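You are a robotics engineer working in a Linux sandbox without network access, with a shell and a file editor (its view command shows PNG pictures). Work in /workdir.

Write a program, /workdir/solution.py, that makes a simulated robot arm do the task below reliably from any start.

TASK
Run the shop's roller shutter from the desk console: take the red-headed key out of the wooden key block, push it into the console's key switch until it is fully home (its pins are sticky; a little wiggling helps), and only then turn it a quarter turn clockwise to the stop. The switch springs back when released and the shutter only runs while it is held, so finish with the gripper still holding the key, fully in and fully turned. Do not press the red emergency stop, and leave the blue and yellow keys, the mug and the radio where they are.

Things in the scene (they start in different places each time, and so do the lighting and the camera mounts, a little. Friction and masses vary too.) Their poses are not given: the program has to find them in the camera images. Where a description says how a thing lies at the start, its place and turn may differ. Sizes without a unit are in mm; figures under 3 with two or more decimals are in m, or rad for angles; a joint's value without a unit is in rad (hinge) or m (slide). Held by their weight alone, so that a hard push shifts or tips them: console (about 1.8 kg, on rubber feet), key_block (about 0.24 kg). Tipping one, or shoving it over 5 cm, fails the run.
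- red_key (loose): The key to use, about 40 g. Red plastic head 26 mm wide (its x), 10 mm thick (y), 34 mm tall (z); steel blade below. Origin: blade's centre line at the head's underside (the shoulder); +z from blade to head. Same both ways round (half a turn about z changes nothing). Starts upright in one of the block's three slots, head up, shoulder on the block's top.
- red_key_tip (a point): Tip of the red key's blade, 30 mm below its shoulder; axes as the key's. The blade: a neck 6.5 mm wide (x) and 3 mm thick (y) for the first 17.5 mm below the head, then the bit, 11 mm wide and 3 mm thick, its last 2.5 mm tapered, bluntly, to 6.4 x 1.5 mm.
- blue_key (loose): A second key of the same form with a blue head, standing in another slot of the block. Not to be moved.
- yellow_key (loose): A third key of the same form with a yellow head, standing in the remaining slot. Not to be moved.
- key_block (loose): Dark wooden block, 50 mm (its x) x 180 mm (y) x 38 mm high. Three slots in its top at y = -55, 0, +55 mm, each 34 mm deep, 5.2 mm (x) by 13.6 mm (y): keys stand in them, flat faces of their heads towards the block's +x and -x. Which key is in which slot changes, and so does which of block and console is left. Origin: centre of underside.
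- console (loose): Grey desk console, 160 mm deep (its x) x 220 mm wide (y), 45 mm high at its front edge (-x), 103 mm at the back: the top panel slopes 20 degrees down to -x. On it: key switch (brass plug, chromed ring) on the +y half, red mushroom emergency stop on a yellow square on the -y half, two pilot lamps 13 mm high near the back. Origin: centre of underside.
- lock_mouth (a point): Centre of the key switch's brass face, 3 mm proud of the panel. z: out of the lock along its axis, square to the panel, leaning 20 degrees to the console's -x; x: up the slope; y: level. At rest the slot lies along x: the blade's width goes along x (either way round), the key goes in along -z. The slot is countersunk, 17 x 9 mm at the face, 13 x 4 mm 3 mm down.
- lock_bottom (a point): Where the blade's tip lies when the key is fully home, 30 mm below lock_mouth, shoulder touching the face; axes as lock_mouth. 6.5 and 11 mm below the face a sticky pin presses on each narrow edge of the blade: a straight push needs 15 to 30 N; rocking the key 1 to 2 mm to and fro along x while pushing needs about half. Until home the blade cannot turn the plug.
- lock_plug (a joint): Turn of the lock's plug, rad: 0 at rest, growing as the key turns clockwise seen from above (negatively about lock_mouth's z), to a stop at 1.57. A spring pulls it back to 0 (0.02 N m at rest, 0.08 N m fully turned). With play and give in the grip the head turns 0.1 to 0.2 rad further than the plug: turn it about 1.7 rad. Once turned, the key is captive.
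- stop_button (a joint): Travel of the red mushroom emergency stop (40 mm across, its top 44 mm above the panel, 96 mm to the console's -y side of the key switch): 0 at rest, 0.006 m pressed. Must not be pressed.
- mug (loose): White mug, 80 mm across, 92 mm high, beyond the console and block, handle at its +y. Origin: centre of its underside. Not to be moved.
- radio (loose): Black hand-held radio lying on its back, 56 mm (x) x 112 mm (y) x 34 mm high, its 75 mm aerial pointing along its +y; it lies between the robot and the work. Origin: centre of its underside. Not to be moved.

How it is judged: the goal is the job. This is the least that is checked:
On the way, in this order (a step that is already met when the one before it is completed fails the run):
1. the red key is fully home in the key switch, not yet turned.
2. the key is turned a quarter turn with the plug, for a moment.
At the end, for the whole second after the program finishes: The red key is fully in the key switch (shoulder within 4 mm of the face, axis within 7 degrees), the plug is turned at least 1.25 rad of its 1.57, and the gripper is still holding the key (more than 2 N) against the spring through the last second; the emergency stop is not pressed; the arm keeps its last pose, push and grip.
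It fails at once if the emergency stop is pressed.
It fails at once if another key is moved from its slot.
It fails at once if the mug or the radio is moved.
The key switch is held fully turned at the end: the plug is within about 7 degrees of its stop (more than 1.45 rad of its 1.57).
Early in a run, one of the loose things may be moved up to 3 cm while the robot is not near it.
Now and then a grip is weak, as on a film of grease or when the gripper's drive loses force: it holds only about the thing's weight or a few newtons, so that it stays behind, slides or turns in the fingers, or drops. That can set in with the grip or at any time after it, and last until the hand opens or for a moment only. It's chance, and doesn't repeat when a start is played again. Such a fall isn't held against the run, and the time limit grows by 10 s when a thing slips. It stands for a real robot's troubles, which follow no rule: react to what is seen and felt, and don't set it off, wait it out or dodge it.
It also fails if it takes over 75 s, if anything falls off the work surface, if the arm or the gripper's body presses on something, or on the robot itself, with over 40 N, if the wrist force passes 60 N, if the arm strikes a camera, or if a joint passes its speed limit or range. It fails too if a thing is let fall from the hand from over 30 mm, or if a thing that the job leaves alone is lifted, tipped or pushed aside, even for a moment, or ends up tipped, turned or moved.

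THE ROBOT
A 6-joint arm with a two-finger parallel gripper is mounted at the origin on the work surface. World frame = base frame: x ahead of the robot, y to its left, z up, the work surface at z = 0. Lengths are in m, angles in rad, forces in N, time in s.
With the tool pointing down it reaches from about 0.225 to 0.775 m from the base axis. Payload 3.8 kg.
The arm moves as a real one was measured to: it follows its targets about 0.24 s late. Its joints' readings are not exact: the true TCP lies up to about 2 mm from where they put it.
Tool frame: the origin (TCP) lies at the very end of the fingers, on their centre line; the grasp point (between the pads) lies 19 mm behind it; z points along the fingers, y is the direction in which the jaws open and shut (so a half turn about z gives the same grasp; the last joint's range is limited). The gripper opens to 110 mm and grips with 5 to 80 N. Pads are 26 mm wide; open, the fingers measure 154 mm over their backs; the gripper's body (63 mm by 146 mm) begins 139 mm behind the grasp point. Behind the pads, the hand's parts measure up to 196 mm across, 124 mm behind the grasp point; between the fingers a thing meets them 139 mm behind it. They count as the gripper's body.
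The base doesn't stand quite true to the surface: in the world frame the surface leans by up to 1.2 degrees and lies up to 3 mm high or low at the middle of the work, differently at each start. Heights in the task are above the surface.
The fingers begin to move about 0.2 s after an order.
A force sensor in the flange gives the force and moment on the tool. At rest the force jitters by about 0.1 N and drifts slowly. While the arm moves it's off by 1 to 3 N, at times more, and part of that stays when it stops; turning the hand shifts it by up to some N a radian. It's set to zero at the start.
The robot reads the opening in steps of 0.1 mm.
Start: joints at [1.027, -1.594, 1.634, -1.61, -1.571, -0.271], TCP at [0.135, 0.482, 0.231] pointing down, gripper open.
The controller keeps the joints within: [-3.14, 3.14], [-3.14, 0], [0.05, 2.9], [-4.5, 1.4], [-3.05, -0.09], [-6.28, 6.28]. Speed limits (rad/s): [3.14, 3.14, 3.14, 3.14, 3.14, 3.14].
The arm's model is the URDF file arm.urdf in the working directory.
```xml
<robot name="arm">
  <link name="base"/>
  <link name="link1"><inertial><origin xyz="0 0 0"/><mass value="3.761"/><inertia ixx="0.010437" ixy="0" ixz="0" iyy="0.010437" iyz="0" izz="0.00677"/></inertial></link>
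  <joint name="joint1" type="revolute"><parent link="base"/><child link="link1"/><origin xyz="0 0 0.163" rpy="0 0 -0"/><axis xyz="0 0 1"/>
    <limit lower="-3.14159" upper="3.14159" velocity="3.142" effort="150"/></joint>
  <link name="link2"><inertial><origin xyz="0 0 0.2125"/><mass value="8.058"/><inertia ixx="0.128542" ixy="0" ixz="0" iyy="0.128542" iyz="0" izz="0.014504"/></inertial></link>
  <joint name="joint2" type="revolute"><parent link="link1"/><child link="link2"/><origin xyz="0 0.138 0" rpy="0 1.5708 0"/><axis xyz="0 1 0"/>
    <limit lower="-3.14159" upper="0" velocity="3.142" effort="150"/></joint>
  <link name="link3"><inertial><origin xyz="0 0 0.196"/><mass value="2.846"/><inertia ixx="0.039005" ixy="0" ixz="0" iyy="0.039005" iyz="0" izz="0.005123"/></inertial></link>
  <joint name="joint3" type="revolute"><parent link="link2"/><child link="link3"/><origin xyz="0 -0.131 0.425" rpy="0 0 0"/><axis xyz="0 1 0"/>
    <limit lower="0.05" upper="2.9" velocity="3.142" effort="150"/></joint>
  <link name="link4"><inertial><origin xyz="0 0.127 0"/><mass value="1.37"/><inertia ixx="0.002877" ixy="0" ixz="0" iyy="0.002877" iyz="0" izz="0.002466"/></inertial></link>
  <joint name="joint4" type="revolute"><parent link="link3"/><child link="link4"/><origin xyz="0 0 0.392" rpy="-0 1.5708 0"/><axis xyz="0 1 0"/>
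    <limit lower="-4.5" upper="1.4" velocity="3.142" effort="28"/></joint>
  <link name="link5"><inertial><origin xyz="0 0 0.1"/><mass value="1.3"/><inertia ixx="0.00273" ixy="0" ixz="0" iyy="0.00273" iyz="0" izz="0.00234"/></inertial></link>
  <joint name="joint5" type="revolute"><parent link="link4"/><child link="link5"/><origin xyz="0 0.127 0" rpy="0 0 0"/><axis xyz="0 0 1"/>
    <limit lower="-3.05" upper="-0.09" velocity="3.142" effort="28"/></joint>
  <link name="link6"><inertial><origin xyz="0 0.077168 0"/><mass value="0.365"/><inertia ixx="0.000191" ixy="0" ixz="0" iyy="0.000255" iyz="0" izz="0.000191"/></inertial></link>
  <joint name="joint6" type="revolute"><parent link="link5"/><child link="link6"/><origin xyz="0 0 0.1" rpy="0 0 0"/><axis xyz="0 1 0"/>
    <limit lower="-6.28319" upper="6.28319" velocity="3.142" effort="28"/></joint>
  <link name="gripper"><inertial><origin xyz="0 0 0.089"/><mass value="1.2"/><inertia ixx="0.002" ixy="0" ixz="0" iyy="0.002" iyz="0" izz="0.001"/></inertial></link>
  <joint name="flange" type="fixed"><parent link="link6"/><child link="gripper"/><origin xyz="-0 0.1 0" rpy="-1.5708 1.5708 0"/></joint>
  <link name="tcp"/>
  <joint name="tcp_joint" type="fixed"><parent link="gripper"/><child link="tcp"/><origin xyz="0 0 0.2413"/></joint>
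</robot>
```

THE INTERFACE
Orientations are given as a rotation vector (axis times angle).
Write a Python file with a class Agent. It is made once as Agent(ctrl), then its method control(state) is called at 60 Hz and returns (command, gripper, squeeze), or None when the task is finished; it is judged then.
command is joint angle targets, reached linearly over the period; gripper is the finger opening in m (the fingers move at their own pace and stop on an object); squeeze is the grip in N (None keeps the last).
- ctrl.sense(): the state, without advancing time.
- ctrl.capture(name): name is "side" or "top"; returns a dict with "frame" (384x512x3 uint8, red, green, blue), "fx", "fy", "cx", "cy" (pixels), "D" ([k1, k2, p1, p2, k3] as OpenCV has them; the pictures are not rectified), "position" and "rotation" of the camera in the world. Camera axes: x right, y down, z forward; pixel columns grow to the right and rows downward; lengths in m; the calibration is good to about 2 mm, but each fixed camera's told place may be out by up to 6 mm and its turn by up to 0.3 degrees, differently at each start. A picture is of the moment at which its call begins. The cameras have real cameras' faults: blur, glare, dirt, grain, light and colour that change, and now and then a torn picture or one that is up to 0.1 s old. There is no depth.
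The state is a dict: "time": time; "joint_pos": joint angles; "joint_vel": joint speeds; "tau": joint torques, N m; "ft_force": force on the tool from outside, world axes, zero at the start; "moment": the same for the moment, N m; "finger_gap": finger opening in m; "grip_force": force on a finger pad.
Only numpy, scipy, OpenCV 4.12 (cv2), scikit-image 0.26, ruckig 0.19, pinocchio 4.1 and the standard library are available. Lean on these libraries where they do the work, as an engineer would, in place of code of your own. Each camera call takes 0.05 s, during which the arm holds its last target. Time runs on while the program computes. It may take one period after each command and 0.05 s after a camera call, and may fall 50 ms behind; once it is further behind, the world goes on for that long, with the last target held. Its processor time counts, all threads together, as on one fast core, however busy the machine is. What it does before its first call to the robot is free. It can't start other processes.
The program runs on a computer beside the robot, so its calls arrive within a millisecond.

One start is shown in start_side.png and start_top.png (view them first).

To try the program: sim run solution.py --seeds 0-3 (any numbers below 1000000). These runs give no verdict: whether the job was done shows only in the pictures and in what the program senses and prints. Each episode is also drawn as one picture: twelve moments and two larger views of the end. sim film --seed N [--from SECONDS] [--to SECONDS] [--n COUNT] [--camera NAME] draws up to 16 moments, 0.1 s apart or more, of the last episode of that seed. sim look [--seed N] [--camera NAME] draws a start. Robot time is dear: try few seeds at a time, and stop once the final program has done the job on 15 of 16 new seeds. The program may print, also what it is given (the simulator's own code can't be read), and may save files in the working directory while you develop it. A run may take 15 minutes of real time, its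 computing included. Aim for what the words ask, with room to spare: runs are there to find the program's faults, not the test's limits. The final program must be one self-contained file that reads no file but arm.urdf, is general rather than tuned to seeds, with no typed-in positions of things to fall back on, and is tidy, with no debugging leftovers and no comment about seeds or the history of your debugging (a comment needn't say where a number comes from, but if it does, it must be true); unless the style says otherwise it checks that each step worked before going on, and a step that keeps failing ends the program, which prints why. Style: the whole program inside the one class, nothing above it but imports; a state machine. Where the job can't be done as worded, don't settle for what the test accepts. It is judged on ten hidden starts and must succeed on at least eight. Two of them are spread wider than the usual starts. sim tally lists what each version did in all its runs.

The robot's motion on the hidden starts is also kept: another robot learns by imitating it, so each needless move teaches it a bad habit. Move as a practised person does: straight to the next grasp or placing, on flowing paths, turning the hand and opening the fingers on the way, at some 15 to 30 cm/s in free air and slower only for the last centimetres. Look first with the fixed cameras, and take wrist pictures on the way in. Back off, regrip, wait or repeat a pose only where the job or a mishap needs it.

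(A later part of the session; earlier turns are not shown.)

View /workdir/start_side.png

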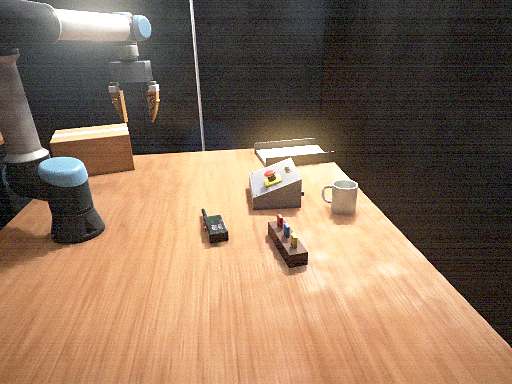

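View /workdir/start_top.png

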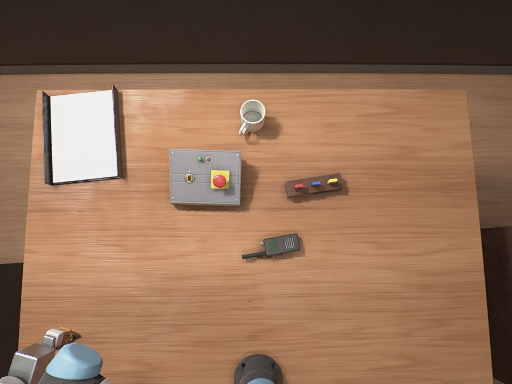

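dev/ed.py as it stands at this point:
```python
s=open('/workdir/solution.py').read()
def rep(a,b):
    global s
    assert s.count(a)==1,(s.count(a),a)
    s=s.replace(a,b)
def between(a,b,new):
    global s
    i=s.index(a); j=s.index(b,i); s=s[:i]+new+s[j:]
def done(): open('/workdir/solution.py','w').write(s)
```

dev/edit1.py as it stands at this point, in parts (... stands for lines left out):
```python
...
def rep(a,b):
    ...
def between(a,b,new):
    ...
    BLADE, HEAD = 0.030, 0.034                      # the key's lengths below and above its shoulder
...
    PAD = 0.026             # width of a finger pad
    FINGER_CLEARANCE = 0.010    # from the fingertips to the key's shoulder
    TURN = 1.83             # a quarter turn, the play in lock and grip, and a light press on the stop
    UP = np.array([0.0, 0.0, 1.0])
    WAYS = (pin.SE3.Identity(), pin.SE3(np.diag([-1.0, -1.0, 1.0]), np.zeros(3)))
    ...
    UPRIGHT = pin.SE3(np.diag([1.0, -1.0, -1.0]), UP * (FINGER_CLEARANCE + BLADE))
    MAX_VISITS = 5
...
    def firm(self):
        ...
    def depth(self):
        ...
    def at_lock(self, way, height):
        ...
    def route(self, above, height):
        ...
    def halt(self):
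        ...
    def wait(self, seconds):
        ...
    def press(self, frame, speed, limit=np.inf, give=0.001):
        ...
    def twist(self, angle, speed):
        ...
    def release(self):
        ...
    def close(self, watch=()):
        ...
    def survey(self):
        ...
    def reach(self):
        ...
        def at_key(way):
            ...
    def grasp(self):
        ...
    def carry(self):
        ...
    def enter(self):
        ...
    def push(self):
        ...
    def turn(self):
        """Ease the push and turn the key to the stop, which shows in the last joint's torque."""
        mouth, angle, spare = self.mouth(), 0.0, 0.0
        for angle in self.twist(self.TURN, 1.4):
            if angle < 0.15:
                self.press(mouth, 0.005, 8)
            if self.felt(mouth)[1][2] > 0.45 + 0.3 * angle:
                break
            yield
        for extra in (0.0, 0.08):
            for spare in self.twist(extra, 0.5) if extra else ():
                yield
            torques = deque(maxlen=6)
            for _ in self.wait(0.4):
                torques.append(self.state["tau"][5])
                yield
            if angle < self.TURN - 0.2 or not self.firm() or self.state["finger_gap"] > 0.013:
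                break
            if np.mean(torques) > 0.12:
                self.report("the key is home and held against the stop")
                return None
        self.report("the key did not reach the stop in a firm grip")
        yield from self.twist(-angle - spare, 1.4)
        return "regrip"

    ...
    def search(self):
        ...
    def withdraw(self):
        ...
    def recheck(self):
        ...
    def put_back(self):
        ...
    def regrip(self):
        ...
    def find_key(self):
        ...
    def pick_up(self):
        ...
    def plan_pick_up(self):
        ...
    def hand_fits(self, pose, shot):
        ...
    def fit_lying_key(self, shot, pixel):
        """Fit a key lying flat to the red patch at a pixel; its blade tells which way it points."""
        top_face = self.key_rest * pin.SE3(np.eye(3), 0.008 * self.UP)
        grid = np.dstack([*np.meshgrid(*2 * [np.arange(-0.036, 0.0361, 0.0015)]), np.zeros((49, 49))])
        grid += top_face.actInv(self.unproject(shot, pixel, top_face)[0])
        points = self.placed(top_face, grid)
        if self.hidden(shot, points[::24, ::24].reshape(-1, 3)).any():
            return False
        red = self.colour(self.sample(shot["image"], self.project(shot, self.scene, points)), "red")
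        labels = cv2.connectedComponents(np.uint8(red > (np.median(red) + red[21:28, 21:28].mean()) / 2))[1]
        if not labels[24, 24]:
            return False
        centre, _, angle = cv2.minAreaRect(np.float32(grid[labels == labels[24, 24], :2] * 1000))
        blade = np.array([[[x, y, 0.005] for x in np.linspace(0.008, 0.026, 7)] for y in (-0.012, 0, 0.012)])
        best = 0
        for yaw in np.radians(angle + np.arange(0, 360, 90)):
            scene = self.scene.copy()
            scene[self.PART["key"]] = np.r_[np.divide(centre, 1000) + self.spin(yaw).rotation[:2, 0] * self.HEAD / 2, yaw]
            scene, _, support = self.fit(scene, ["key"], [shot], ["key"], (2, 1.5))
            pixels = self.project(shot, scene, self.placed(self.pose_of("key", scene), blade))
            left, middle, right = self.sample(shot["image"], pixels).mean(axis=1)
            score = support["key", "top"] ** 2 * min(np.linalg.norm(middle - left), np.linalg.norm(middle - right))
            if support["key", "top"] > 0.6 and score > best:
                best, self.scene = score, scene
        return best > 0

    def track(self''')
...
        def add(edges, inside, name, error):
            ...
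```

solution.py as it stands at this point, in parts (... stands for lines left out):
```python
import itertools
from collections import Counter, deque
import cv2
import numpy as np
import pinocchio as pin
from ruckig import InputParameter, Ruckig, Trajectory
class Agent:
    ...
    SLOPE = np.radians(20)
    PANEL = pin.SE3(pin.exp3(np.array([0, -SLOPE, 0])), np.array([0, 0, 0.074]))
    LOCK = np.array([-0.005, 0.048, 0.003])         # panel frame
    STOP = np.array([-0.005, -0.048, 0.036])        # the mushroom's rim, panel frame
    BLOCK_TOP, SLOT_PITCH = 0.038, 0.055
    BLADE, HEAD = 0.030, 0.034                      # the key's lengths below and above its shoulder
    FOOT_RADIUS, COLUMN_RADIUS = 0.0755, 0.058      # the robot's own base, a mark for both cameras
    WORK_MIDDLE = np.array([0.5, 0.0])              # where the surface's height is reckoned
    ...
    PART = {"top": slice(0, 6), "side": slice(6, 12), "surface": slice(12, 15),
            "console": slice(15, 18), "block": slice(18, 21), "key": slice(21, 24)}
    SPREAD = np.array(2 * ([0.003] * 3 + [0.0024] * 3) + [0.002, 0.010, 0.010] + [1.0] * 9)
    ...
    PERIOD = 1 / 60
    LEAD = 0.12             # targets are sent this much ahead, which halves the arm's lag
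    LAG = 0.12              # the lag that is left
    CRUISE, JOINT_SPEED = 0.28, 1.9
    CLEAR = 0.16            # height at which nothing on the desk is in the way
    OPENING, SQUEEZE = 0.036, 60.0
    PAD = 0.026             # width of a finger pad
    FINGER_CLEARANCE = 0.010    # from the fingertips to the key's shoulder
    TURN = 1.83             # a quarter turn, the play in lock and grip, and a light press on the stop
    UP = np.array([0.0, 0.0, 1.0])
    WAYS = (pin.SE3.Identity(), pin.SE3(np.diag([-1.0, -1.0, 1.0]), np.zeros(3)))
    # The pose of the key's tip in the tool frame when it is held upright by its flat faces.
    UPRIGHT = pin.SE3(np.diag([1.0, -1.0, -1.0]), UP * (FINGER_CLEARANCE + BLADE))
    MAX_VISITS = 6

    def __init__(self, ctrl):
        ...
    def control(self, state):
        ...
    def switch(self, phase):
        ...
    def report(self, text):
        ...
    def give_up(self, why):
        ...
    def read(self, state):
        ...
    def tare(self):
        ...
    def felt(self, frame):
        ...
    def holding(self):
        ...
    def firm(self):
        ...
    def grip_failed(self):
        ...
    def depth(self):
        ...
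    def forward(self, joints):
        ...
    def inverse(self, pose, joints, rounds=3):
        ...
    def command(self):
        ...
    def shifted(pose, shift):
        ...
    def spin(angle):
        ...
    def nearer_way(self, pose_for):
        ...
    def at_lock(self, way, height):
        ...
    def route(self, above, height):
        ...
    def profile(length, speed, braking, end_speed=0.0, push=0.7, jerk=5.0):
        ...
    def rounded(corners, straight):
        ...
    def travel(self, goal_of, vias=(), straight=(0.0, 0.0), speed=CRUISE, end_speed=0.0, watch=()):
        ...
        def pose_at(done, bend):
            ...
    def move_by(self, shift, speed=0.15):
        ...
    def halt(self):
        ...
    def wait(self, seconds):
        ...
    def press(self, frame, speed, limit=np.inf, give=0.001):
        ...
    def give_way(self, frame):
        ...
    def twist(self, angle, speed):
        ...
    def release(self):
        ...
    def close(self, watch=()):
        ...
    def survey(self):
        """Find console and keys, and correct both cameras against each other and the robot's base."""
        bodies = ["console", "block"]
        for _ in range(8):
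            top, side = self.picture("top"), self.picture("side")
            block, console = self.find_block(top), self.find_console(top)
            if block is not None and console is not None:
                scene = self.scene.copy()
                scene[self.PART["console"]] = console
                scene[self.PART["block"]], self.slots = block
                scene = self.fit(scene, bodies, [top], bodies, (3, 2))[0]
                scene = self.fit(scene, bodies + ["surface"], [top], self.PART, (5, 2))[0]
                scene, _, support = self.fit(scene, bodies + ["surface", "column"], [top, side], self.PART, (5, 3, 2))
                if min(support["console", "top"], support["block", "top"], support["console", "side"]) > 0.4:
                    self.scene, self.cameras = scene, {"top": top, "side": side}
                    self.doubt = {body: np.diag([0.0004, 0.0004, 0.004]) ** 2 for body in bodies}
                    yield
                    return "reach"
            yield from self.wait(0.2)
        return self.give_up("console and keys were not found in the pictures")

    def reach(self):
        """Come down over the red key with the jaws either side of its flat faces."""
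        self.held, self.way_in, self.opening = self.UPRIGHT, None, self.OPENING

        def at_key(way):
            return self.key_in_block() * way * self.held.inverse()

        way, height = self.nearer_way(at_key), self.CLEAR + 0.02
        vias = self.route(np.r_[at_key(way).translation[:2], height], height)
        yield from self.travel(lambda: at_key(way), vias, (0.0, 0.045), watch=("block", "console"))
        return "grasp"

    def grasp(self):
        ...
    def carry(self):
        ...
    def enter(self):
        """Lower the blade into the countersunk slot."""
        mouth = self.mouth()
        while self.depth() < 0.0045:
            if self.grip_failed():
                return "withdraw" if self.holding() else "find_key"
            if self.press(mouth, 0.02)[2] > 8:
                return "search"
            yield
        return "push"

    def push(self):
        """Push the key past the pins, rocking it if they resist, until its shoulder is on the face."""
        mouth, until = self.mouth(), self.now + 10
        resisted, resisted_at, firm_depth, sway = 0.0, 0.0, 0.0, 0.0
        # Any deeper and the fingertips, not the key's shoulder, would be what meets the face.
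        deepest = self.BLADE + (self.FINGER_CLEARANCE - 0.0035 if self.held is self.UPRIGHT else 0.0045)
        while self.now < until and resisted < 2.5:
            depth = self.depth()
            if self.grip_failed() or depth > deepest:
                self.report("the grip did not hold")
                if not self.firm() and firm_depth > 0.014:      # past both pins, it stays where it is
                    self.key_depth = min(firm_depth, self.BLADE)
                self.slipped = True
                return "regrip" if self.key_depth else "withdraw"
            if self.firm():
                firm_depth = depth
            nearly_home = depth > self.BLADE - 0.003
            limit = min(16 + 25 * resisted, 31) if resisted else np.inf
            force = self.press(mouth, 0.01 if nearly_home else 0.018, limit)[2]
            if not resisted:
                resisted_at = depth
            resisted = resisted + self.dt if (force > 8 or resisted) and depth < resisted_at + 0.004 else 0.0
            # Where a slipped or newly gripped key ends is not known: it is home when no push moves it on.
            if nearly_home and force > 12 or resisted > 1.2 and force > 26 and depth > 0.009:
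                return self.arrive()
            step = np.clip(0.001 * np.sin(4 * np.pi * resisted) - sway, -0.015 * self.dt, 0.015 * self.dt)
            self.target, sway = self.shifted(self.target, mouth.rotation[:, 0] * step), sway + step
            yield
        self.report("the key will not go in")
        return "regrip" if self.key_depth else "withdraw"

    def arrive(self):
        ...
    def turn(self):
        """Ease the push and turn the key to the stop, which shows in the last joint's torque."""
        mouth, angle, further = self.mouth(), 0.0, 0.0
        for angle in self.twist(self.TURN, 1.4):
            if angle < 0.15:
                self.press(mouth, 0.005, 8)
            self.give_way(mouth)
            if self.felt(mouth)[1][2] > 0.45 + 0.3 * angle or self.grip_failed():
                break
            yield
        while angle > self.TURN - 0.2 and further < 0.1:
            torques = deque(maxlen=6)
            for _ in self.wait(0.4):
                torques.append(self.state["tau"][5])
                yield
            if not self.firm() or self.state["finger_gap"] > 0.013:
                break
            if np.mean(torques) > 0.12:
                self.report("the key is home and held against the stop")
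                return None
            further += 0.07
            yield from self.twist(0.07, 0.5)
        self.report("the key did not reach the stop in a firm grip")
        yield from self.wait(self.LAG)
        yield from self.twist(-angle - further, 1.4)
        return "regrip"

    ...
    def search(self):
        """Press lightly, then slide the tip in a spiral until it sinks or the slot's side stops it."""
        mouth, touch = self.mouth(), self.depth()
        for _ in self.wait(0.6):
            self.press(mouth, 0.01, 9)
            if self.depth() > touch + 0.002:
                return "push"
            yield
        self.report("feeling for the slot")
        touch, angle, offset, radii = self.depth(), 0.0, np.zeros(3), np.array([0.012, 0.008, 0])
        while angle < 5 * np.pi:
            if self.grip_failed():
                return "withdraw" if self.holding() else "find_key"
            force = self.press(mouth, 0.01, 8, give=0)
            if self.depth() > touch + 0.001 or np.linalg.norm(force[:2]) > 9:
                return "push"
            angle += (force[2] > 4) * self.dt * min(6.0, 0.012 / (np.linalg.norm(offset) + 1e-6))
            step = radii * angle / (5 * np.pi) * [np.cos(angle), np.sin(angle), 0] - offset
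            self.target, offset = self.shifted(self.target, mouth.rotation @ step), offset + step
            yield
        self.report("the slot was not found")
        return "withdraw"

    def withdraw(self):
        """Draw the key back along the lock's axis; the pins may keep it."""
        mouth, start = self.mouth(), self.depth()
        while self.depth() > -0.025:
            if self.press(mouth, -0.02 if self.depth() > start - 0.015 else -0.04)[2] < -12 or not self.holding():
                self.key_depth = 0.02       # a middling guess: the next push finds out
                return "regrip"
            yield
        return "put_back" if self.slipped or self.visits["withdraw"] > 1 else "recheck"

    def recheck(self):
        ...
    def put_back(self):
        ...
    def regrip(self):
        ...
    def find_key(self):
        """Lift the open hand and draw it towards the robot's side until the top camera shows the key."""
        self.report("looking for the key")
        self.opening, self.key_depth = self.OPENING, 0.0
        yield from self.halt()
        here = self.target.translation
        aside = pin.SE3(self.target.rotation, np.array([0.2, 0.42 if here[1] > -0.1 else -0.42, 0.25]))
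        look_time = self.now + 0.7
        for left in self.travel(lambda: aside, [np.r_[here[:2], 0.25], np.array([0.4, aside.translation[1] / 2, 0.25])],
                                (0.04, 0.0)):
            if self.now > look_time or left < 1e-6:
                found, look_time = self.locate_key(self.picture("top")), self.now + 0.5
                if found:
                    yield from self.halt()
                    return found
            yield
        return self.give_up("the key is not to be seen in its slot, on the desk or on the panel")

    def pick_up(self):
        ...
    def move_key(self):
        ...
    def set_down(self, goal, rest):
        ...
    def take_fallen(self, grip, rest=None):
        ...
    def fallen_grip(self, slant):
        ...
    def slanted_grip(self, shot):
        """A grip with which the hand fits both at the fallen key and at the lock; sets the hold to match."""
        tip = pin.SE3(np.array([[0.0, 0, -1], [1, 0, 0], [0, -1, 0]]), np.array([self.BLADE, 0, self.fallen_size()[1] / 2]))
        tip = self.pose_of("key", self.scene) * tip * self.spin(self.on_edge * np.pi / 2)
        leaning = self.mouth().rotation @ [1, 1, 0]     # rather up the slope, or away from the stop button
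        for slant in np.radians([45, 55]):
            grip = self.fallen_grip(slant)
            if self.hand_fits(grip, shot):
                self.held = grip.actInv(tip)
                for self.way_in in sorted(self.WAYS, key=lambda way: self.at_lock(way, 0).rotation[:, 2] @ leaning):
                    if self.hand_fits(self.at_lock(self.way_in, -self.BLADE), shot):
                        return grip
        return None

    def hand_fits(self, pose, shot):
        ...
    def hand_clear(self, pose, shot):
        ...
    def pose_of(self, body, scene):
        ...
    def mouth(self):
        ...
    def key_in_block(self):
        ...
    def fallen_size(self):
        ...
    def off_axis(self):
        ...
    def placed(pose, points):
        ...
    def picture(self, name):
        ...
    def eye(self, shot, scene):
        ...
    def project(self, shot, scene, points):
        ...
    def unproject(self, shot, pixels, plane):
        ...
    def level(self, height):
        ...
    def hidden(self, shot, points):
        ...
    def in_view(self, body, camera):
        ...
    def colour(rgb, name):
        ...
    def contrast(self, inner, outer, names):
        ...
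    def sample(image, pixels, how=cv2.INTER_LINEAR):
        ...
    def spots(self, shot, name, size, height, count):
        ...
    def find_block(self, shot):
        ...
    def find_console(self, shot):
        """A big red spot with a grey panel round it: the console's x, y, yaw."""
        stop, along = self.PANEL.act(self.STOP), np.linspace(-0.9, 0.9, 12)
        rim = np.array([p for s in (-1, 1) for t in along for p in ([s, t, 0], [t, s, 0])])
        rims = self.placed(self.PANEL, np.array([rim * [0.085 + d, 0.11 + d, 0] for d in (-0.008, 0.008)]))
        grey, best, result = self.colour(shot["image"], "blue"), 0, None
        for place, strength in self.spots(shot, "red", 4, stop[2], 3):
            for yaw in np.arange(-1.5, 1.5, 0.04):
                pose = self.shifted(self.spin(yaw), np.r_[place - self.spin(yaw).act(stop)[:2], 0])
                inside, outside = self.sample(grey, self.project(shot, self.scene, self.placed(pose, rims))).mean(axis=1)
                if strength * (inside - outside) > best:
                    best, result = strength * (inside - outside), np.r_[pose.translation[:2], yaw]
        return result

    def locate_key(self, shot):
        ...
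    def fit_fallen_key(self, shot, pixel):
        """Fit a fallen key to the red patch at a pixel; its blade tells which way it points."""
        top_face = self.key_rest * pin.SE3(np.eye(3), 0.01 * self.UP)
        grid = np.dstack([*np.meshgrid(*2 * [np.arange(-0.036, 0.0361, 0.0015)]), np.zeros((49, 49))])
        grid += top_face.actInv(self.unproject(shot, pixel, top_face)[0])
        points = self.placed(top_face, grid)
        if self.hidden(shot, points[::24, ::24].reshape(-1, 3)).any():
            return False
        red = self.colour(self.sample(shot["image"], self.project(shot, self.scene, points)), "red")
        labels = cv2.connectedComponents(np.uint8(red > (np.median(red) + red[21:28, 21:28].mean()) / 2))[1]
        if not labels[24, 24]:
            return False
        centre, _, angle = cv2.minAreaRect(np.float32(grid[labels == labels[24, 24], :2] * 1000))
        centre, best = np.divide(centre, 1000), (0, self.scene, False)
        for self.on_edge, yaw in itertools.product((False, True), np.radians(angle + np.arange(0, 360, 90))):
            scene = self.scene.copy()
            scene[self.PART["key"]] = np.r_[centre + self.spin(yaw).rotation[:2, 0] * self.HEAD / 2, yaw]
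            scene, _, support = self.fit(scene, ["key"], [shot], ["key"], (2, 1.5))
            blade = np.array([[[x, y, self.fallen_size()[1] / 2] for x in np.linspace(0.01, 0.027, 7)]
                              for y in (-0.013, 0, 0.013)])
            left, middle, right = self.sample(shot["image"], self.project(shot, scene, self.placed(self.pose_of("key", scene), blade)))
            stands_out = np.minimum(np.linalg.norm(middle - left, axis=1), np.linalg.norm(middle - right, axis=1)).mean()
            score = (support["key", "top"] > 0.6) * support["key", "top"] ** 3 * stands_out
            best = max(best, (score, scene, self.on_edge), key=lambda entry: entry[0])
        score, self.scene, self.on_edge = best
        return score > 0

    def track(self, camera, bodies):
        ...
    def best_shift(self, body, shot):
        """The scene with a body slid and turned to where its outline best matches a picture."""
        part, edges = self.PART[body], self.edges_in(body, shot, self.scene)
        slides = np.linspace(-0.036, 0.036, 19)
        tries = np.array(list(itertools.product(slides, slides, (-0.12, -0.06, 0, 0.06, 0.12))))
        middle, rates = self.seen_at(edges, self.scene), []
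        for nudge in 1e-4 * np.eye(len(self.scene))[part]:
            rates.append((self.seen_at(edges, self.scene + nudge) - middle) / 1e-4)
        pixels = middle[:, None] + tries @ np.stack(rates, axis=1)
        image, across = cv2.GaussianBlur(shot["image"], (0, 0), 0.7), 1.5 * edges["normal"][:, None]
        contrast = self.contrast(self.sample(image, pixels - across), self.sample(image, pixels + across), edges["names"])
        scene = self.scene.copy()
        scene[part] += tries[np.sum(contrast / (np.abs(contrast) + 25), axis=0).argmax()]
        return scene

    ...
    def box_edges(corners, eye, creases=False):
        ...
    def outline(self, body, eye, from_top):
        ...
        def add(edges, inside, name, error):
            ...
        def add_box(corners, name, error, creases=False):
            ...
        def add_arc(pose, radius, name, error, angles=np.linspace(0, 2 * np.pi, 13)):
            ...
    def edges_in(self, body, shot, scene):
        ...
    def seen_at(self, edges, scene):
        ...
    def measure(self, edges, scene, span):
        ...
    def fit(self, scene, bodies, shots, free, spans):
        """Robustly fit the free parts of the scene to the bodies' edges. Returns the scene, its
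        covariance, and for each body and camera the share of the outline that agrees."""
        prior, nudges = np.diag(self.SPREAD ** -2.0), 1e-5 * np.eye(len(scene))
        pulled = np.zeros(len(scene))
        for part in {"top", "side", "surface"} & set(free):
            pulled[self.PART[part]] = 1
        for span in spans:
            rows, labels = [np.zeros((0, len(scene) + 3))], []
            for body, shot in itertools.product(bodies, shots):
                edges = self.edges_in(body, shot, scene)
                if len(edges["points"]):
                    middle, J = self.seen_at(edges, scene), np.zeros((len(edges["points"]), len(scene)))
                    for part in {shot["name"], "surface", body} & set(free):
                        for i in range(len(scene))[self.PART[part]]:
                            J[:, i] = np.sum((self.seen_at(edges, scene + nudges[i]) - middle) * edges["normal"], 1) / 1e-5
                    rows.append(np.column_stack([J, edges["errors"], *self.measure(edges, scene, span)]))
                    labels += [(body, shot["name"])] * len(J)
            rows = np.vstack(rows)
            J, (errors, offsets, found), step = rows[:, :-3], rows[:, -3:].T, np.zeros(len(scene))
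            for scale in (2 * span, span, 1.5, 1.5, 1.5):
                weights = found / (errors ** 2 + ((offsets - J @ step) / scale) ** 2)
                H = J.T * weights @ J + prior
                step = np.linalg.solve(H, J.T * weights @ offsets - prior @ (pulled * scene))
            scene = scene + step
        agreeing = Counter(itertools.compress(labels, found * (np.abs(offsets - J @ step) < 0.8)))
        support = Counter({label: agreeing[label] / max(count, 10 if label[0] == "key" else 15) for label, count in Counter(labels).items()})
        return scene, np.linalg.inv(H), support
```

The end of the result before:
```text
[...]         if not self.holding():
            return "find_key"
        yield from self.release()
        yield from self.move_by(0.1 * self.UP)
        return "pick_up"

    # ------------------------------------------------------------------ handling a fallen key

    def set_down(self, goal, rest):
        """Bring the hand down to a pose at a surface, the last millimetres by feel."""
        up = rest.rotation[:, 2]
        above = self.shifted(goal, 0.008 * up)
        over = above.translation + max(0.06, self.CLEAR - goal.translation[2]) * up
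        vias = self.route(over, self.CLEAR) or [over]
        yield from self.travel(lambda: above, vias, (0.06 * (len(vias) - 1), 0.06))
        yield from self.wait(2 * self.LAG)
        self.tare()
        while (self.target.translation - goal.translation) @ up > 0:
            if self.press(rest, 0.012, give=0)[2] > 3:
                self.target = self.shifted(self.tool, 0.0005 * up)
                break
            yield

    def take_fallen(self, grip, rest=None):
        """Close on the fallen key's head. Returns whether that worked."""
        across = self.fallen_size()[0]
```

```bash
cd /workdir; cat > dev/edit7.py <<'EOF'
from ed import *
rep('''            force = self.press(mouth, 0.01 if nearly_home else 0.018, limit)[2]
''','''            force = self.press(mouth, self.firm() * (0.01 if nearly_home else 0.018), limit)[2]
''')
rep('''            if nearly_home and force > 12 or resisted > 1.2 and force > 26 and depth > 0.009:
''','''            immovable = force > 26 and depth > 0.009 and resisted > (1.2 if depth > 0.016 else 2.2)
            if nearly_home and force > 12 or immovable:
''')
rep('''            if self.felt(mouth)[1][2] > 0.45 + 0.3 * angle or self.grip_failed():
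                break
''','''            if self.felt(mouth)[1][2] > 0.45 + 0.3 * angle:
                self.key_depth = self.BLADE if angle > 1 else self.PART_WAY     # the plug turns only when it is home
                break
            if self.grip_failed():
                break
''')
rep("self.key_depth = 0.02       # a middling guess: the next push finds out","self.key_depth = self.PART_WAY")
rep('''    TURN = 1.83 ''','''    PART_WAY = 0.02         # depth assumed for a key in the lock, until the next push finds out
    TURN = 1.83 ''')
rep("if self.press(mouth, 0.02)[2] > 8:","if self.press(mouth, 0.02 * self.firm())[2] > 10:")
rep("            self.press(mouth, 0.01, 9)\n","            self.press(mouth, 0.01, 13)\n")
rep('''        self.report("feeling for the slot")
''','''        self.report("feeling for the slot")
''')
rep("if self.depth() > touch + 0.001 or","if self.depth() > touch + 0.0008 or")
between("        for _ in range(8):\n            top, side","    def reach(self)",'''        for attempt in range(8):
            top, side = self.picture("top"), self.picture("side")
            block, console = self.find_block(top), self.find_console(top)
            if block is not None and console is not None:
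                rough = self.scene.copy()
                rough[self.PART["console"]] = console
                rough[self.PART["block"]], self.slots = block
                rough = self.fit(rough, bodies, [top], bodies, (3, 2))[0]
                rough = self.fit(rough, bodies + ["surface"], [top], self.PART, (5, 2))[0]
                fine, _, support = self.fit(rough, bodies + ["surface", "column"], [top, side], self.PART, (5, 3, 2))
                both = support["console", "side"] > 0.4     # failing that, the top camera alone has to do
                if min(support[body, "top"] for body in bodies) > 0.4 and (both or attempt > 1):
                    self.scene = fine if both else rough
                    self.cameras = {"top": top, "side": side} if both else {"top": top}
                    self.doubt = {body: np.diag([0.0004, 0.0004, 0.004]) ** 2 for body in bodies}
                    yield
                    return "reach"
            yield from self.wait(0.2)
        return self.give_up("console and keys were not found in the pictures")

''')
between("        aside = pin.SE3(self.target.rotation","            if self.now > look_time or",'''        side = 1 if here[1] > -0.1 else -1
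        aside = pin.SE3(self.target.rotation, np.array([0.2, 0.42 * side, 0.25]))
        vias, look_time = [np.r_[here[:2], 0.25], np.array([0.4, 0.21 * side, 0.25])], self.now + 0.7
        for left in self.travel(lambda: aside, vias, (0.04, 0.0)):
''')
rep('''        tip = pin.SE3(np.array([[0.0, 0, -1], [1, 0, 0], [0, -1, 0]]), np.array([self.BLADE, 0, self.fallen_size()[1] / 2]))
''','''        flat = np.array([[0.0, 0, -1], [1, 0, 0], [0, -1, 0]])
        tip = pin.SE3(flat, np.array([self.BLADE, 0, self.fallen_size()[1] / 2]))
''')
rep('''                inside, outside = self.sample(grey, self.project(shot, self.scene, self.placed(pose, rims))).mean(axis=1)
''','''                pixels = self.project(shot, self.scene, self.placed(pose, rims))
                inside, outside = self.sample(grey, pixels).mean(axis=1)
''')
between("            left, middle, right = self.sample","            score = (support",'''            pixels = self.project(shot, scene, self.placed(self.pose_of("key", scene), blade))
            stands_out = np.linalg.norm(np.diff(self.sample(shot["image"], pixels), axis=0), axis=2).min(axis=0).mean()
''')
rep('''        contrast = self.contrast(self.sample(image, pixels - across), self.sample(image, pixels + across), edges["names"])
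''','''        inner, outer = self.sample(image, pixels - across), self.sample(image, pixels + across)
        contrast = self.contrast(inner, outer, edges["names"])
''')
rep('''                            J[:, i] = np.sum((self.seen_at(edges, scene + nudges[i]) - middle) * edges["normal"], 1) / 1e-5
''','''                            moved = self.seen_at(edges, scene + nudges[i]) - middle
                            J[:, i] = np.sum(moved * edges["normal"], axis=1) / 1e-5
''')
between("        support = Counter({label","        return scene, np.linalg.inv",'''        least = 10 if "key" in bodies else 15       # a glimpse of fewer pieces is not full support
        support = Counter({label: agreeing[label] / max(count, least) for label, count in Counter(labels).items()})
''')
rep('''        else:
            flank =''','''        else:                       # the flank of the robot's column, which only the side camera sees well
            flank =''')
done()
EOF
python dev/edit7.py; awk 'length>120{print FILENAME":"FNR": "length}' solution.py; wc -l solution.py; sed -n 186,330p solution.py; sed -n 625,860p solution.py
cat > dev/t4.py <<'E'
import sys; sys.path.insert(0,'/workdir')
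import numpy as np
from solution import Agent
rng=np.random.default_rng(0);bad=0
for i in range(20000):
    L=10**rng.uniform(-9,0.2) if i else 0.;v=min(.28,10**rng.uniform(-9,0)) if i%2 else .28;e=rng.choice([0,.025])
    try:
        p=Agent.profile(L,v,.3,e)
        if abs(p.at_time(p.duration)[0][0]-L)>1e-6: bad+=1
    except Exception as x:
        bad+=1
        if bad<6: print(L,v,e,str(x)[:80])
print(bad)
E
python dev/t4.py
```

```text
1030 solution.py
        here = self.target.translation
        if np.linalg.norm((above - here)[:2]) < 0.03:
            return []
        vias = [np.r_[here[:2], height]] if here[2] < height - 0.01 else []
        nearest = min(np.linspace(here[:2], above[:2], 20), key=np.linalg.norm)
        if np.linalg.norm(nearest) < 0.27:      # swing wide of the robot's base
            vias.append(np.r_[0.36 * nearest / np.linalg.norm(nearest), height + 0.02])
        return vias + [above]

    @staticmethod
    def profile(length, speed, braking, end_speed=0.0, push=0.7, jerk=5.0):
        """A jerk-limited run over a length."""
        ask, plan = InputParameter(1), Trajectory(1)
        ask.target_position = [length]
        ask.target_velocity = [min(end_speed, speed, np.sqrt(0.2 * push * length))]
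        ask.max_velocity, ask.max_jerk = [speed], [jerk]
        ask.max_acceleration, ask.min_acceleration = [push], [-braking]
        Ruckig(1).calculate(ask, plan)
        return plan

    @staticmethod
    def rounded(corners, straight):
        """Points on a line through corners, rounded except for a straight stretch at either end."""
        points, t = [corners[0]], np.linspace(0, 1, 25)[:, None]
        legs = np.diff(corners, axis=0)
        lengths = np.linalg.norm(legs, axis=1) + 1e-9
        room = np.minimum(lengths / 2, 0.15)
        room[[0, -1]] = np.clip(lengths[[0, -1]] - straight, 0, 0.15)
        cuts = legs * (room / lengths)[:, None]
        for corner, before, after in zip(corners[1:-1], cuts, cuts[1:]):
            points.extend(corner - (1 - t) ** 2 * before + t ** 2 * after)
        return np.array(points + [corners[-1]])

    def travel(self, goal_of, vias=(), straight=(0.0, 0.0), speed=CRUISE, end_speed=0.0, watch=()):
        """Move the tool past vias to a goal, watching the bodies named and bending the path if the
        goal moves. The hand turns between the straight ends. Yields the distance still to go."""
        start, planned = self.target.copy(), goal_of()
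        points = self.rounded(np.array([start.translation, *vias, planned.translation]), straight)
        marks = np.r_[0, np.cumsum(np.linalg.norm(np.diff(points, axis=0), axis=1) + 1e-9)]
        length, turn = marks[-1], pin.log3(planned.rotation @ start.rotation.T)
        free = max(length - sum(straight), length / 4)
        begin = min(straight[0], length - free)

        def pose_at(done, bend):
            share = np.clip((done - begin) / free, 0, 1)
            share = share ** 2 * (3 - 2 * share)
            return pin.SE3(pin.exp3(share * bend[3:]) @ pin.exp3(share * turn) @ start.rotation,
                           np.array([np.interp(done, marks, c) for c in points.T]) + share * bend[:3])

        joints = [self.joints]
        for done in np.linspace(0, length, 21)[1:]:
            joints.append(self.inverse(pose_at(done, np.zeros(6)), joints[-1]))
        steepest = np.abs(np.diff(joints, axis=0)).max() * 20 / length
        plan = self.profile(length, min(speed, self.JOINT_SPEED / (steepest + 1e-9)), 0.3, end_speed)
        cameras, look_time = deque(self.cameras), self.now + 0.4
        clock, left, bend, bend_rate = 0.0, length, np.zeros(6), np.zeros(6)
        while clock < plan.duration:
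            goal = goal_of()
            behind = np.r_[goal.translation - planned.translation, pin.log3(goal.rotation @ planned.rotation.T)] - bend
            for _ in range(round(self.dt / self.PERIOD)):
                bend_rate += (49 * behind - 14 * bend_rate) * self.PERIOD
                bend += bend_rate * self.PERIOD
            allowed = 0.002 + 0.3 * max(left - straight[1], 0)
            clock += self.dt / (1 + (np.linalg.norm(behind[:3]) / allowed) ** 4)
            done = plan.at_time(min(clock, plan.duration))[0][0]
            self.target, left = pose_at(done, bend), length - done
            if watch and self.now >= look_time and left > straight[1]:
                self.next_look = next(((c, watch) for c in cameras if self.in_view(watch[0], c)), None)
                look_time = self.now + 0.45
                cameras.rotate()
            yield left

    def move_by(self, shift, speed=0.15):
        goal = self.shifted(self.target, shift)
        return self.travel(lambda: goal, speed=speed)

    def halt(self):
        """Come smoothly to rest from whatever the tool was doing."""
        velocity = self.velocity
        while np.linalg.norm(velocity) > 0.01:
            velocity = velocity * np.exp(-self.dt / 0.06)
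            self.target = self.shifted(self.target, velocity * self.dt)
            yield

    def wait(self, seconds):
        until = self.now + seconds
        while self.now < until:
            yield

    def press(self, frame, speed, limit=np.inf, give=0.001):
        """One period of moving down a frame's z axis, slowing as the force nears a limit and giving
        way to side forces. Returns the force."""
        force = self.felt(frame)[0]
        side = np.clip(give * (force[:2] - np.clip(force[:2], -1, 1)), -0.012, 0.012)
        down = min(max(0.0005 * (limit - force[2]), -0.02), speed)
        self.target = self.shifted(self.target, frame.rotation @ np.r_[side, -down] * self.dt)
        return force

    def give_way(self, frame):
        """Follow where the arm is pushed aside by over 1 mm; turning the hand upsets the force sensor."""
        aside = (self.tool.translation - self.target.translation) @ frame.rotation * [1, 1, 0]
        self.target = self.shifted(self.target, frame.rotation @ (aside - np.clip(aside, -0.001, 0.001)) * 4 * self.dt)

    def twist(self, angle, speed):
        """Turn the held key clockwise about its own axis. Yields the angle turned so far."""
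        plan, clock, done = self.profile(abs(angle), speed, 2.5, push=4, jerk=30), 0.0, 0.0
        while clock < plan.duration:
            clock += self.dt
            step = np.sign(angle) * plan.at_time(min(clock, plan.duration))[0][0] - done
            self.target = self.target * self.held * self.spin(-step) * self.held.inverse()
            done += step
            yield done

    def release(self):
        self.opening = max(self.OPENING, self.gap + 0.02)
        yield from self.wait(0.35)

    def close(self, watch=()):
        """Close the fingers, looking round meanwhile. Returns whether they have the key firmly."""
        self.opening, until = 0.0, self.now + 0.8
        for camera in self.cameras if watch else ():
            self.next_look = camera, watch
            yield
        while self.state["grip_force"] < 0.95 * self.SQUEEZE and self.now < until:
            yield
        yield
        self.gap, self.slipped, self.taken_at = self.state["finger_gap"], False, self.target.copy()
        return self.firm()

    # ------------------------------------------------------------------ states: the job

    def survey(self):
        """Find console and keys, and correct both cameras against each other and the robot's base."""
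        bodies = ["console", "block"]
        for attempt in range(8):
            top, side = self.picture("top"), self.picture("side")
            block, console = self.find_block(top), self.find_console(top)
            if block is not None and console is not None:
                rough = self.scene.copy()
                rough[self.PART["console"]] = console
                rough[self.PART["block"]], self.slots = block
                rough = self.fit(rough, bodies, [top], bodies, (3, 2))[0]
                rough = self.fit(rough, bodies + ["surface"], [top], self.PART, (5, 2))[0]
                fine, _, support = self.fit(rough, bodies + ["surface", "column"], [top, side], self.PART, (5, 3, 2))
                both = support["console", "side"] > 0.4     # failing that, the top camera alone has to do
    def take_fallen(self, grip, rest=None):
        """Close on the fallen key's head. Returns whether that worked."""
        across = self.fallen_size()[0]
        self.opening = across + 0.018
        yield from self.set_down(grip, rest or self.key_rest)
        if (yield from self.close()) and abs(self.gap - across) < 0.005:
            return True
        yield from self.release()
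        return False

    def fallen_grip(self, slant):
        """The tool's pose on the fallen key's head, at an angle to its blade: one corner of the
        fingertips stays behind the shoulder, the other just off the surface."""
        c, s = np.cos(slant), np.sin(slant)
        tips = np.array([-0.007 - self.PAD / 2 * s, 0, self.PAD / 2 * c + 0.002 * s ** 2 + 0.003 * self.on_edge])
        grip = self.pose_of("key", self.scene) * pin.SE3(np.array([[-s, 0, c], [0, 1, 0], [-c, 0, -s]]), tips)
        return grip * self.nearer_way(lambda way: grip * way)

    def slanted_grip(self, shot):
        """A grip with which the hand fits both at the fallen key and at the lock; sets the hold to match."""
        flat = np.array([[0.0, 0, -1], [1, 0, 0], [0, -1, 0]])
        tip = pin.SE3(flat, np.array([self.BLADE, 0, self.fallen_size()[1] / 2]))
        tip = self.pose_of("key", self.scene) * tip * self.spin(self.on_edge * np.pi / 2)
        leaning = self.mouth().rotation @ [1, 1, 0]     # rather up the slope, or away from the stop button
        for slant in np.radians([45, 55]):
            grip = self.fallen_grip(slant)
            if self.hand_fits(grip, shot):
                self.held = grip.actInv(tip)
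                for self.way_in in sorted(self.WAYS, key=lambda way: self.at_lock(way, 0).rotation[:, 2] @ leaning):
                    if self.hand_fits(self.at_lock(self.way_in, -self.BLADE), shot):
                        return grip
        return None

    def hand_fits(self, pose, shot):
        """Whether the arm reaches a pose, well within its limits and with the hand clear of things."""
        if not self.hand_clear(pose, shot):
            return False
        joints = self.joints
        for share in np.linspace(0.1, 1, 10):
            joints = self.inverse(pin.SE3.Interpolate(self.target, pose, share), joints, rounds=4)
        reached = np.linalg.norm(pin.log6(self.forward(joints).actInv(pose)).vector) < 1e-3
        margin = np.minimum(joints - self.model.lowerPositionLimit, self.model.upperPositionLimit - joints)
        return reached and margin.min() > 0.3 and np.linalg.norm(self.data.oMi[6].translation[:2]) > 0.23

    def hand_clear(self, pose, shot):
        """Whether the half-open hand at a pose is clear of everything on the desk."""
        back = np.linspace(0.005, 0.25, 26)
        half_x = np.where(back < 0.135, self.PAD / 2, 0.035)
        half_y = np.interp(back, [0, 0.13, 0.135], np.r_[self.fallen_size()[0] / 2 + np.array([0.02, 0.036]), 0.098])
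        points = self.placed(pose, np.vstack([np.c_[x * half_x, y * half_y, -back]
                                              for x in (-1, 1) for y in (-1, -0.5, 0.5, 1)]))
        console = self.pose_of("console", self.scene)
        beyond_console = np.max(np.abs(self.placed(console.inverse(), points)[:, :2]) - [0.08, 0.11], axis=1)
        on_panel = self.placed((console * self.PANEL).inverse(), points)
        on_block = self.placed(self.pose_of("block", self.scene).inverse(), points)
        near_stop = np.linalg.norm(on_panel[:, :2] - self.STOP[:2], axis=1) < 0.042
        near_lamps = np.all(np.abs(on_panel[:, :2] - [0.056, 0]) < [0.016, 0.03], axis=1)
        if (np.any((beyond_console < 0.005) & (on_panel[:, 2] < 0.055 * near_stop + 0.018 * near_lamps))
                or np.any(np.all(np.abs(on_block) < [0.032, 0.097, 0.08], axis=1))):
            return False
        # Whatever else is not wood-coloured is taken for the radio if dark, else for the mug.
        ground = points * [1, 1, 0]
        first, pixels = self.cameras["top"]["image"], self.project(shot, self.scene, ground)
        patches = pixels[:, None] + np.array([[0, 0], [1, 1], [1, -1], [-1, 1], [-1, -1]])
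        rgb = np.where(self.hidden(shot, ground)[:, None, None], self.sample(first, patches),
                       self.sample(shot["image"], patches)).mean(axis=1)
        wood = np.median(first[100:300:8, 130:380:8], axis=(0, 1))
        warmth = (rgb[:, 0] - rgb[:, 2]) / (rgb.sum(axis=1) + 1) * wood.sum() / (wood[0] - wood[2])
        taken = (warmth < 0.35) & (beyond_console > 0.03)
        return not np.any(taken & (points[:, 2] < np.where(rgb.sum(axis=1) < wood.sum(), 0.045, 0.105)))

    # ------------------------------------------------------------------ scene geometry

    def pose_of(self, body, scene):
        if body == "column":
            return pin.SE3.Identity()
        if body == "key":       # fallen: origin under its shoulder, x along its blade
            x, y, yaw = scene[self.PART[body]]
            return self.key_rest * self.shifted(self.spin(yaw), [x, y, 0])
        height, *slopes = scene[self.PART["surface"]]
        x, y, yaw = (0, 0, 0) if body == "surface" else scene[self.PART[body]]
        lean = pin.exp3(np.array([slopes[1], -slopes[0], 0]))
        return pin.SE3(lean, np.array([x, y, height + ([x, y] - self.WORK_MIDDLE) @ slopes])) * self.spin(yaw)

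    def mouth(self):
        return self.pose_of("console", self.scene) * self.PANEL * pin.SE3(np.eye(3), self.LOCK)

    def key_in_block(self):
        """The pose of the red key's tip when the key stands in its slot."""
        tip = np.array([0, self.SLOT_PITCH * (self.slots.index("red") - 1), self.BLOCK_TOP - self.BLADE])
        return self.pose_of("block", self.scene) * self.shifted(self.spin(np.pi / 2), tip)

    def fallen_size(self):
        """The width and height of a fallen key's head."""
        return (0.010, 0.026) if self.on_edge else (0.026, 0.010)

    def off_axis(self):
        """How far the held key's tip seems to be from the lock's axis."""
        return np.linalg.norm(self.mouth().actInv(self.tool * self.held).translation[:2])

    @staticmethod
    def placed(pose, points):
        return points @ pose.rotation.T + pose.translation

    # ------------------------------------------------------------------ cameras

    def picture(self, name):
        shot = self.ctrl.capture(name)
        return {"name": name, "image": shot["frame"].astype(np.float32), "D": np.asarray(shot["D"], float),
                "K": np.array([[shot["fx"], 0, shot["cx"]], [0, shot["fy"], shot["cy"]], [0, 0, 1]]),
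                "pose": pin.SE3(pin.exp3(np.asarray(shot["rotation"], float)), np.asarray(shot["position"], float))}

    def eye(self, shot, scene):
        error = scene[self.PART[shot["name"]]]
        return pin.SE3(pin.exp3(error[3:]) @ shot["pose"].rotation, shot["pose"].translation + error[:3])

    def project(self, shot, scene, points):
        local = self.placed(self.eye(shot, scene).inverse(), points.reshape(-1, 3))
        pixels = cv2.projectPoints(local, np.zeros(3), np.zeros(3), shot["K"], shot["D"])[0]
        return pixels.reshape(*points.shape[:-1], 2)

    def unproject(self, shot, pixels, plane):
        """Where the rays through pixels meet the x-y plane of a pose."""
        eye, normal = self.eye(shot, self.scene), plane.rotation[:, 2]
        flat = cv2.undistortPoints(np.reshape(pixels, (-1, 1, 2)).astype(float), shot["K"], shot["D"])[:, 0]
        rays = np.c_[flat, np.ones(len(flat))] @ eye.rotation.T
        return eye.translation + rays * ((plane.translation - eye.translation) @ normal / (rays @ normal))[:, None]

    def level(self, height):
        """The plane at a height above the surface."""
        return self.shifted(self.pose_of("surface", self.scene), self.UP * height)

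    def hidden(self, shot, points):
        """Which points the arm, taken as a chain of balls, hides from a camera."""
        tool = self.forward(self.state["joint_pos"])
        chain = np.array([self.data.oMi[i].translation for i in range(2, 7)] + [tool.act(-0.17 * self.UP)])
        balls = np.r_[np.linspace(chain[:-1], chain[1:], 8).reshape(-1, 3),
                      self.placed(tool, np.outer([-0.12, -0.09, -0.06, -0.03, -0.01], self.UP))]
        radii = np.r_[np.full(len(balls) - 5, 0.075), 0.065, 0.05, 0.04, 0.035, 0.03]
        eye = self.eye(shot, self.scene).translation
        rays, balls = points - eye, balls - eye
        along = np.clip(rays @ balls.T / np.sum(rays ** 2, axis=1)[:, None], 0, 1)
        return np.any(np.linalg.norm(along[..., None] * rays[:, None] - balls, axis=2) < radii, axis=1)

    def in_view(self, body, camera):
        corners = np.array([[x, y, 0.05] for x in (-0.03, 0.03) for y in (-0.08, 0, 0.08)])
        return self.hidden(self.cameras[camera], self.placed(self.pose_of(body, self.scene), corners)).mean() < 0.4

    @staticmethod
    def colour(rgb, name):
        """How much of a colour there is; wood scores low on all of them."""
        r, g, b = rgb[..., 0], rgb[..., 1], rgb[..., 2]
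        return {"red": lambda: np.minimum(r - g, r - 2 * g + b), "yellow": lambda: np.minimum(2 * g - r - b, r - b),
                "blue": lambda: b - r, "brass": lambda: r - b, "grey": lambda: b - 0.3 * r, "dark": lambda: -r}[name]()

    def contrast(self, inner, outer, names):
        """How much more of each row's colour there is inside an edge than outside it."""
        result = np.empty(inner.shape[:-1])
        for name in set(names):
            a, b = inner[names == name], outer[names == name]
            result[names == name] = (np.linalg.norm(a - b, axis=-1) if name == "any"
                                     else self.colour(a, name) - self.colour(b, name))
        return result

    @staticmethod
    def sample(image, pixels, how=cv2.INTER_LINEAR):
        values = cv2.remap(image, pixels.reshape(len(pixels), -1, 2).astype(np.float32), None, how)
        return values.reshape(pixels.shape[:-1] + image.shape[2:])

    # ------------------------------------------------------------------ finding things

    def spots(self, shot, name, size, height, count):
        """The strongest spots of a colour and a size (pixels) within reach: places and strengths."""
        amount = self.colour(shot["image"], name)
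        amount = cv2.GaussianBlur(amount, (0, 0), size) - cv2.blur(amount, (int(8 * size) + 1,) * 2)
        v, u = np.nonzero(amount == cv2.dilate(amount, np.ones((7, 7))))
        places = self.unproject(shot, np.c_[u, v], self.level(height))[:, :2]
        reach = np.linalg.norm(places, axis=1)
        strength = amount[v, u] * (reach > 0.2) * (reach < 0.9) * (places[:, 0] > 0.1)
        return [(places[i], strength[i]) for i in np.argsort(-strength)[:count] if strength[i] > 4]

    def find_block(self, shot):
        """Three coloured heads in a row: the block's x, y, yaw and the order of the colours."""
        names, best, result = ("red", "blue", "yellow"), 0, None
        for heads in itertools.product(*(self.spots(shot, n, 1.3, self.BLOCK_TOP + 0.026, 6) for n in names)):
            places = np.array([place for place, _ in heads])
            order = np.argsort(places[:, np.ptp(places, axis=0).argmax()])
            a, b, c = places[order]
            misfit = np.hypot(np.linalg.norm(c - a) - 2 * self.SLOT_PITCH, np.linalg.norm(a + c - 2 * b))
            score = np.prod([strength for _, strength in heads]) * np.exp(-0.5 * (misfit / 0.008) ** 2)
            if misfit < 0.02 and score > best:
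                best = score
                result = np.r_[places.mean(axis=0), np.arctan2(a[0] - c[0], c[1] - a[1])], [names[i] for i in order]
        return result

    def find_console(self, shot):
        """A big red spot with a grey panel round it: the console's x, y, yaw."""
        stop, along = self.PANEL.act(self.STOP), np.linspace(-0.9, 0.9, 12)
        rim = np.array([p for s in (-1, 1) for t in along for p in ([s, t, 0], [t, s, 0])])
        rims = self.placed(self.PANEL, np.array([rim * [0.085 + d, 0.11 + d, 0] for d in (-0.008, 0.008)]))
        grey, best, result = self.colour(shot["image"], "blue"), 0, None
        for place, strength in self.spots(shot, "red", 4, stop[2], 3):
            for yaw in np.arange(-1.5, 1.5, 0.04):
                pose = self.shifted(self.spin(yaw), np.r_[place - self.spin(yaw).act(stop)[:2], 0])
                pixels = self.project(shot, self.scene, self.placed(pose, rims))
                inside, outside = self.sample(grey, pixels).mean(axis=1)
                if strength * (inside - outside) > best:
                    best, result = strength * (inside - outside), np.r_[pose.translation[:2], yaw]
        return result

    def locate_key(self, shot):
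        """Look for a lost red key. Returns the state that takes it from where it is, if it is seen."""
        panel = self.pose_of("console", self.scene) * self.PANEL
        known = [self.key_in_block().act(0.056 * self.UP), panel.act(self.STOP)]
        slot, stop = self.project(shot, self.scene, np.array(known))
        for place, strength in self.spots(shot, "red", 1.8, 0.01, 6):
            point = np.r_[place, 0.01]
            pixel = self.project(shot, self.scene, point)
            if strength < 12 or np.linalg.norm(pixel - stop) < 9 or self.hidden(shot, point[None])[0]:
                continue
            if np.linalg.norm(pixel - slot) < 3:
                return "reach"
            on_panel = panel.actInv(self.unproject(shot, pixel, panel)[0])
            self.key_rest = panel if np.all(np.abs(on_panel[:2]) < [0.085, 0.11]) else self.level(0)
            if self.fit_fallen_key(shot, pixel):
                return "pick_up"
        return None

    def fit_fallen_key(self, shot, pixel):
        """Fit a fallen key to the red patch at a pixel; its blade tells which way it points."""
        top_face = self.key_rest * pin.SE3(np.eye(3), 0.01 * self.UP)
        grid = np.dstack([*np.meshgrid(*2 * [np.arange(-0.036, 0.0361, 0.0015)]), np.zeros((49, 49))])
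        grid += top_face.actInv(self.unproject(shot, pixel, top_face)[0])
        points = self.placed(top_face, grid)
        if self.hidden(shot, points[::24, ::24].reshape(-1, 3)).any():
            return False
0
```

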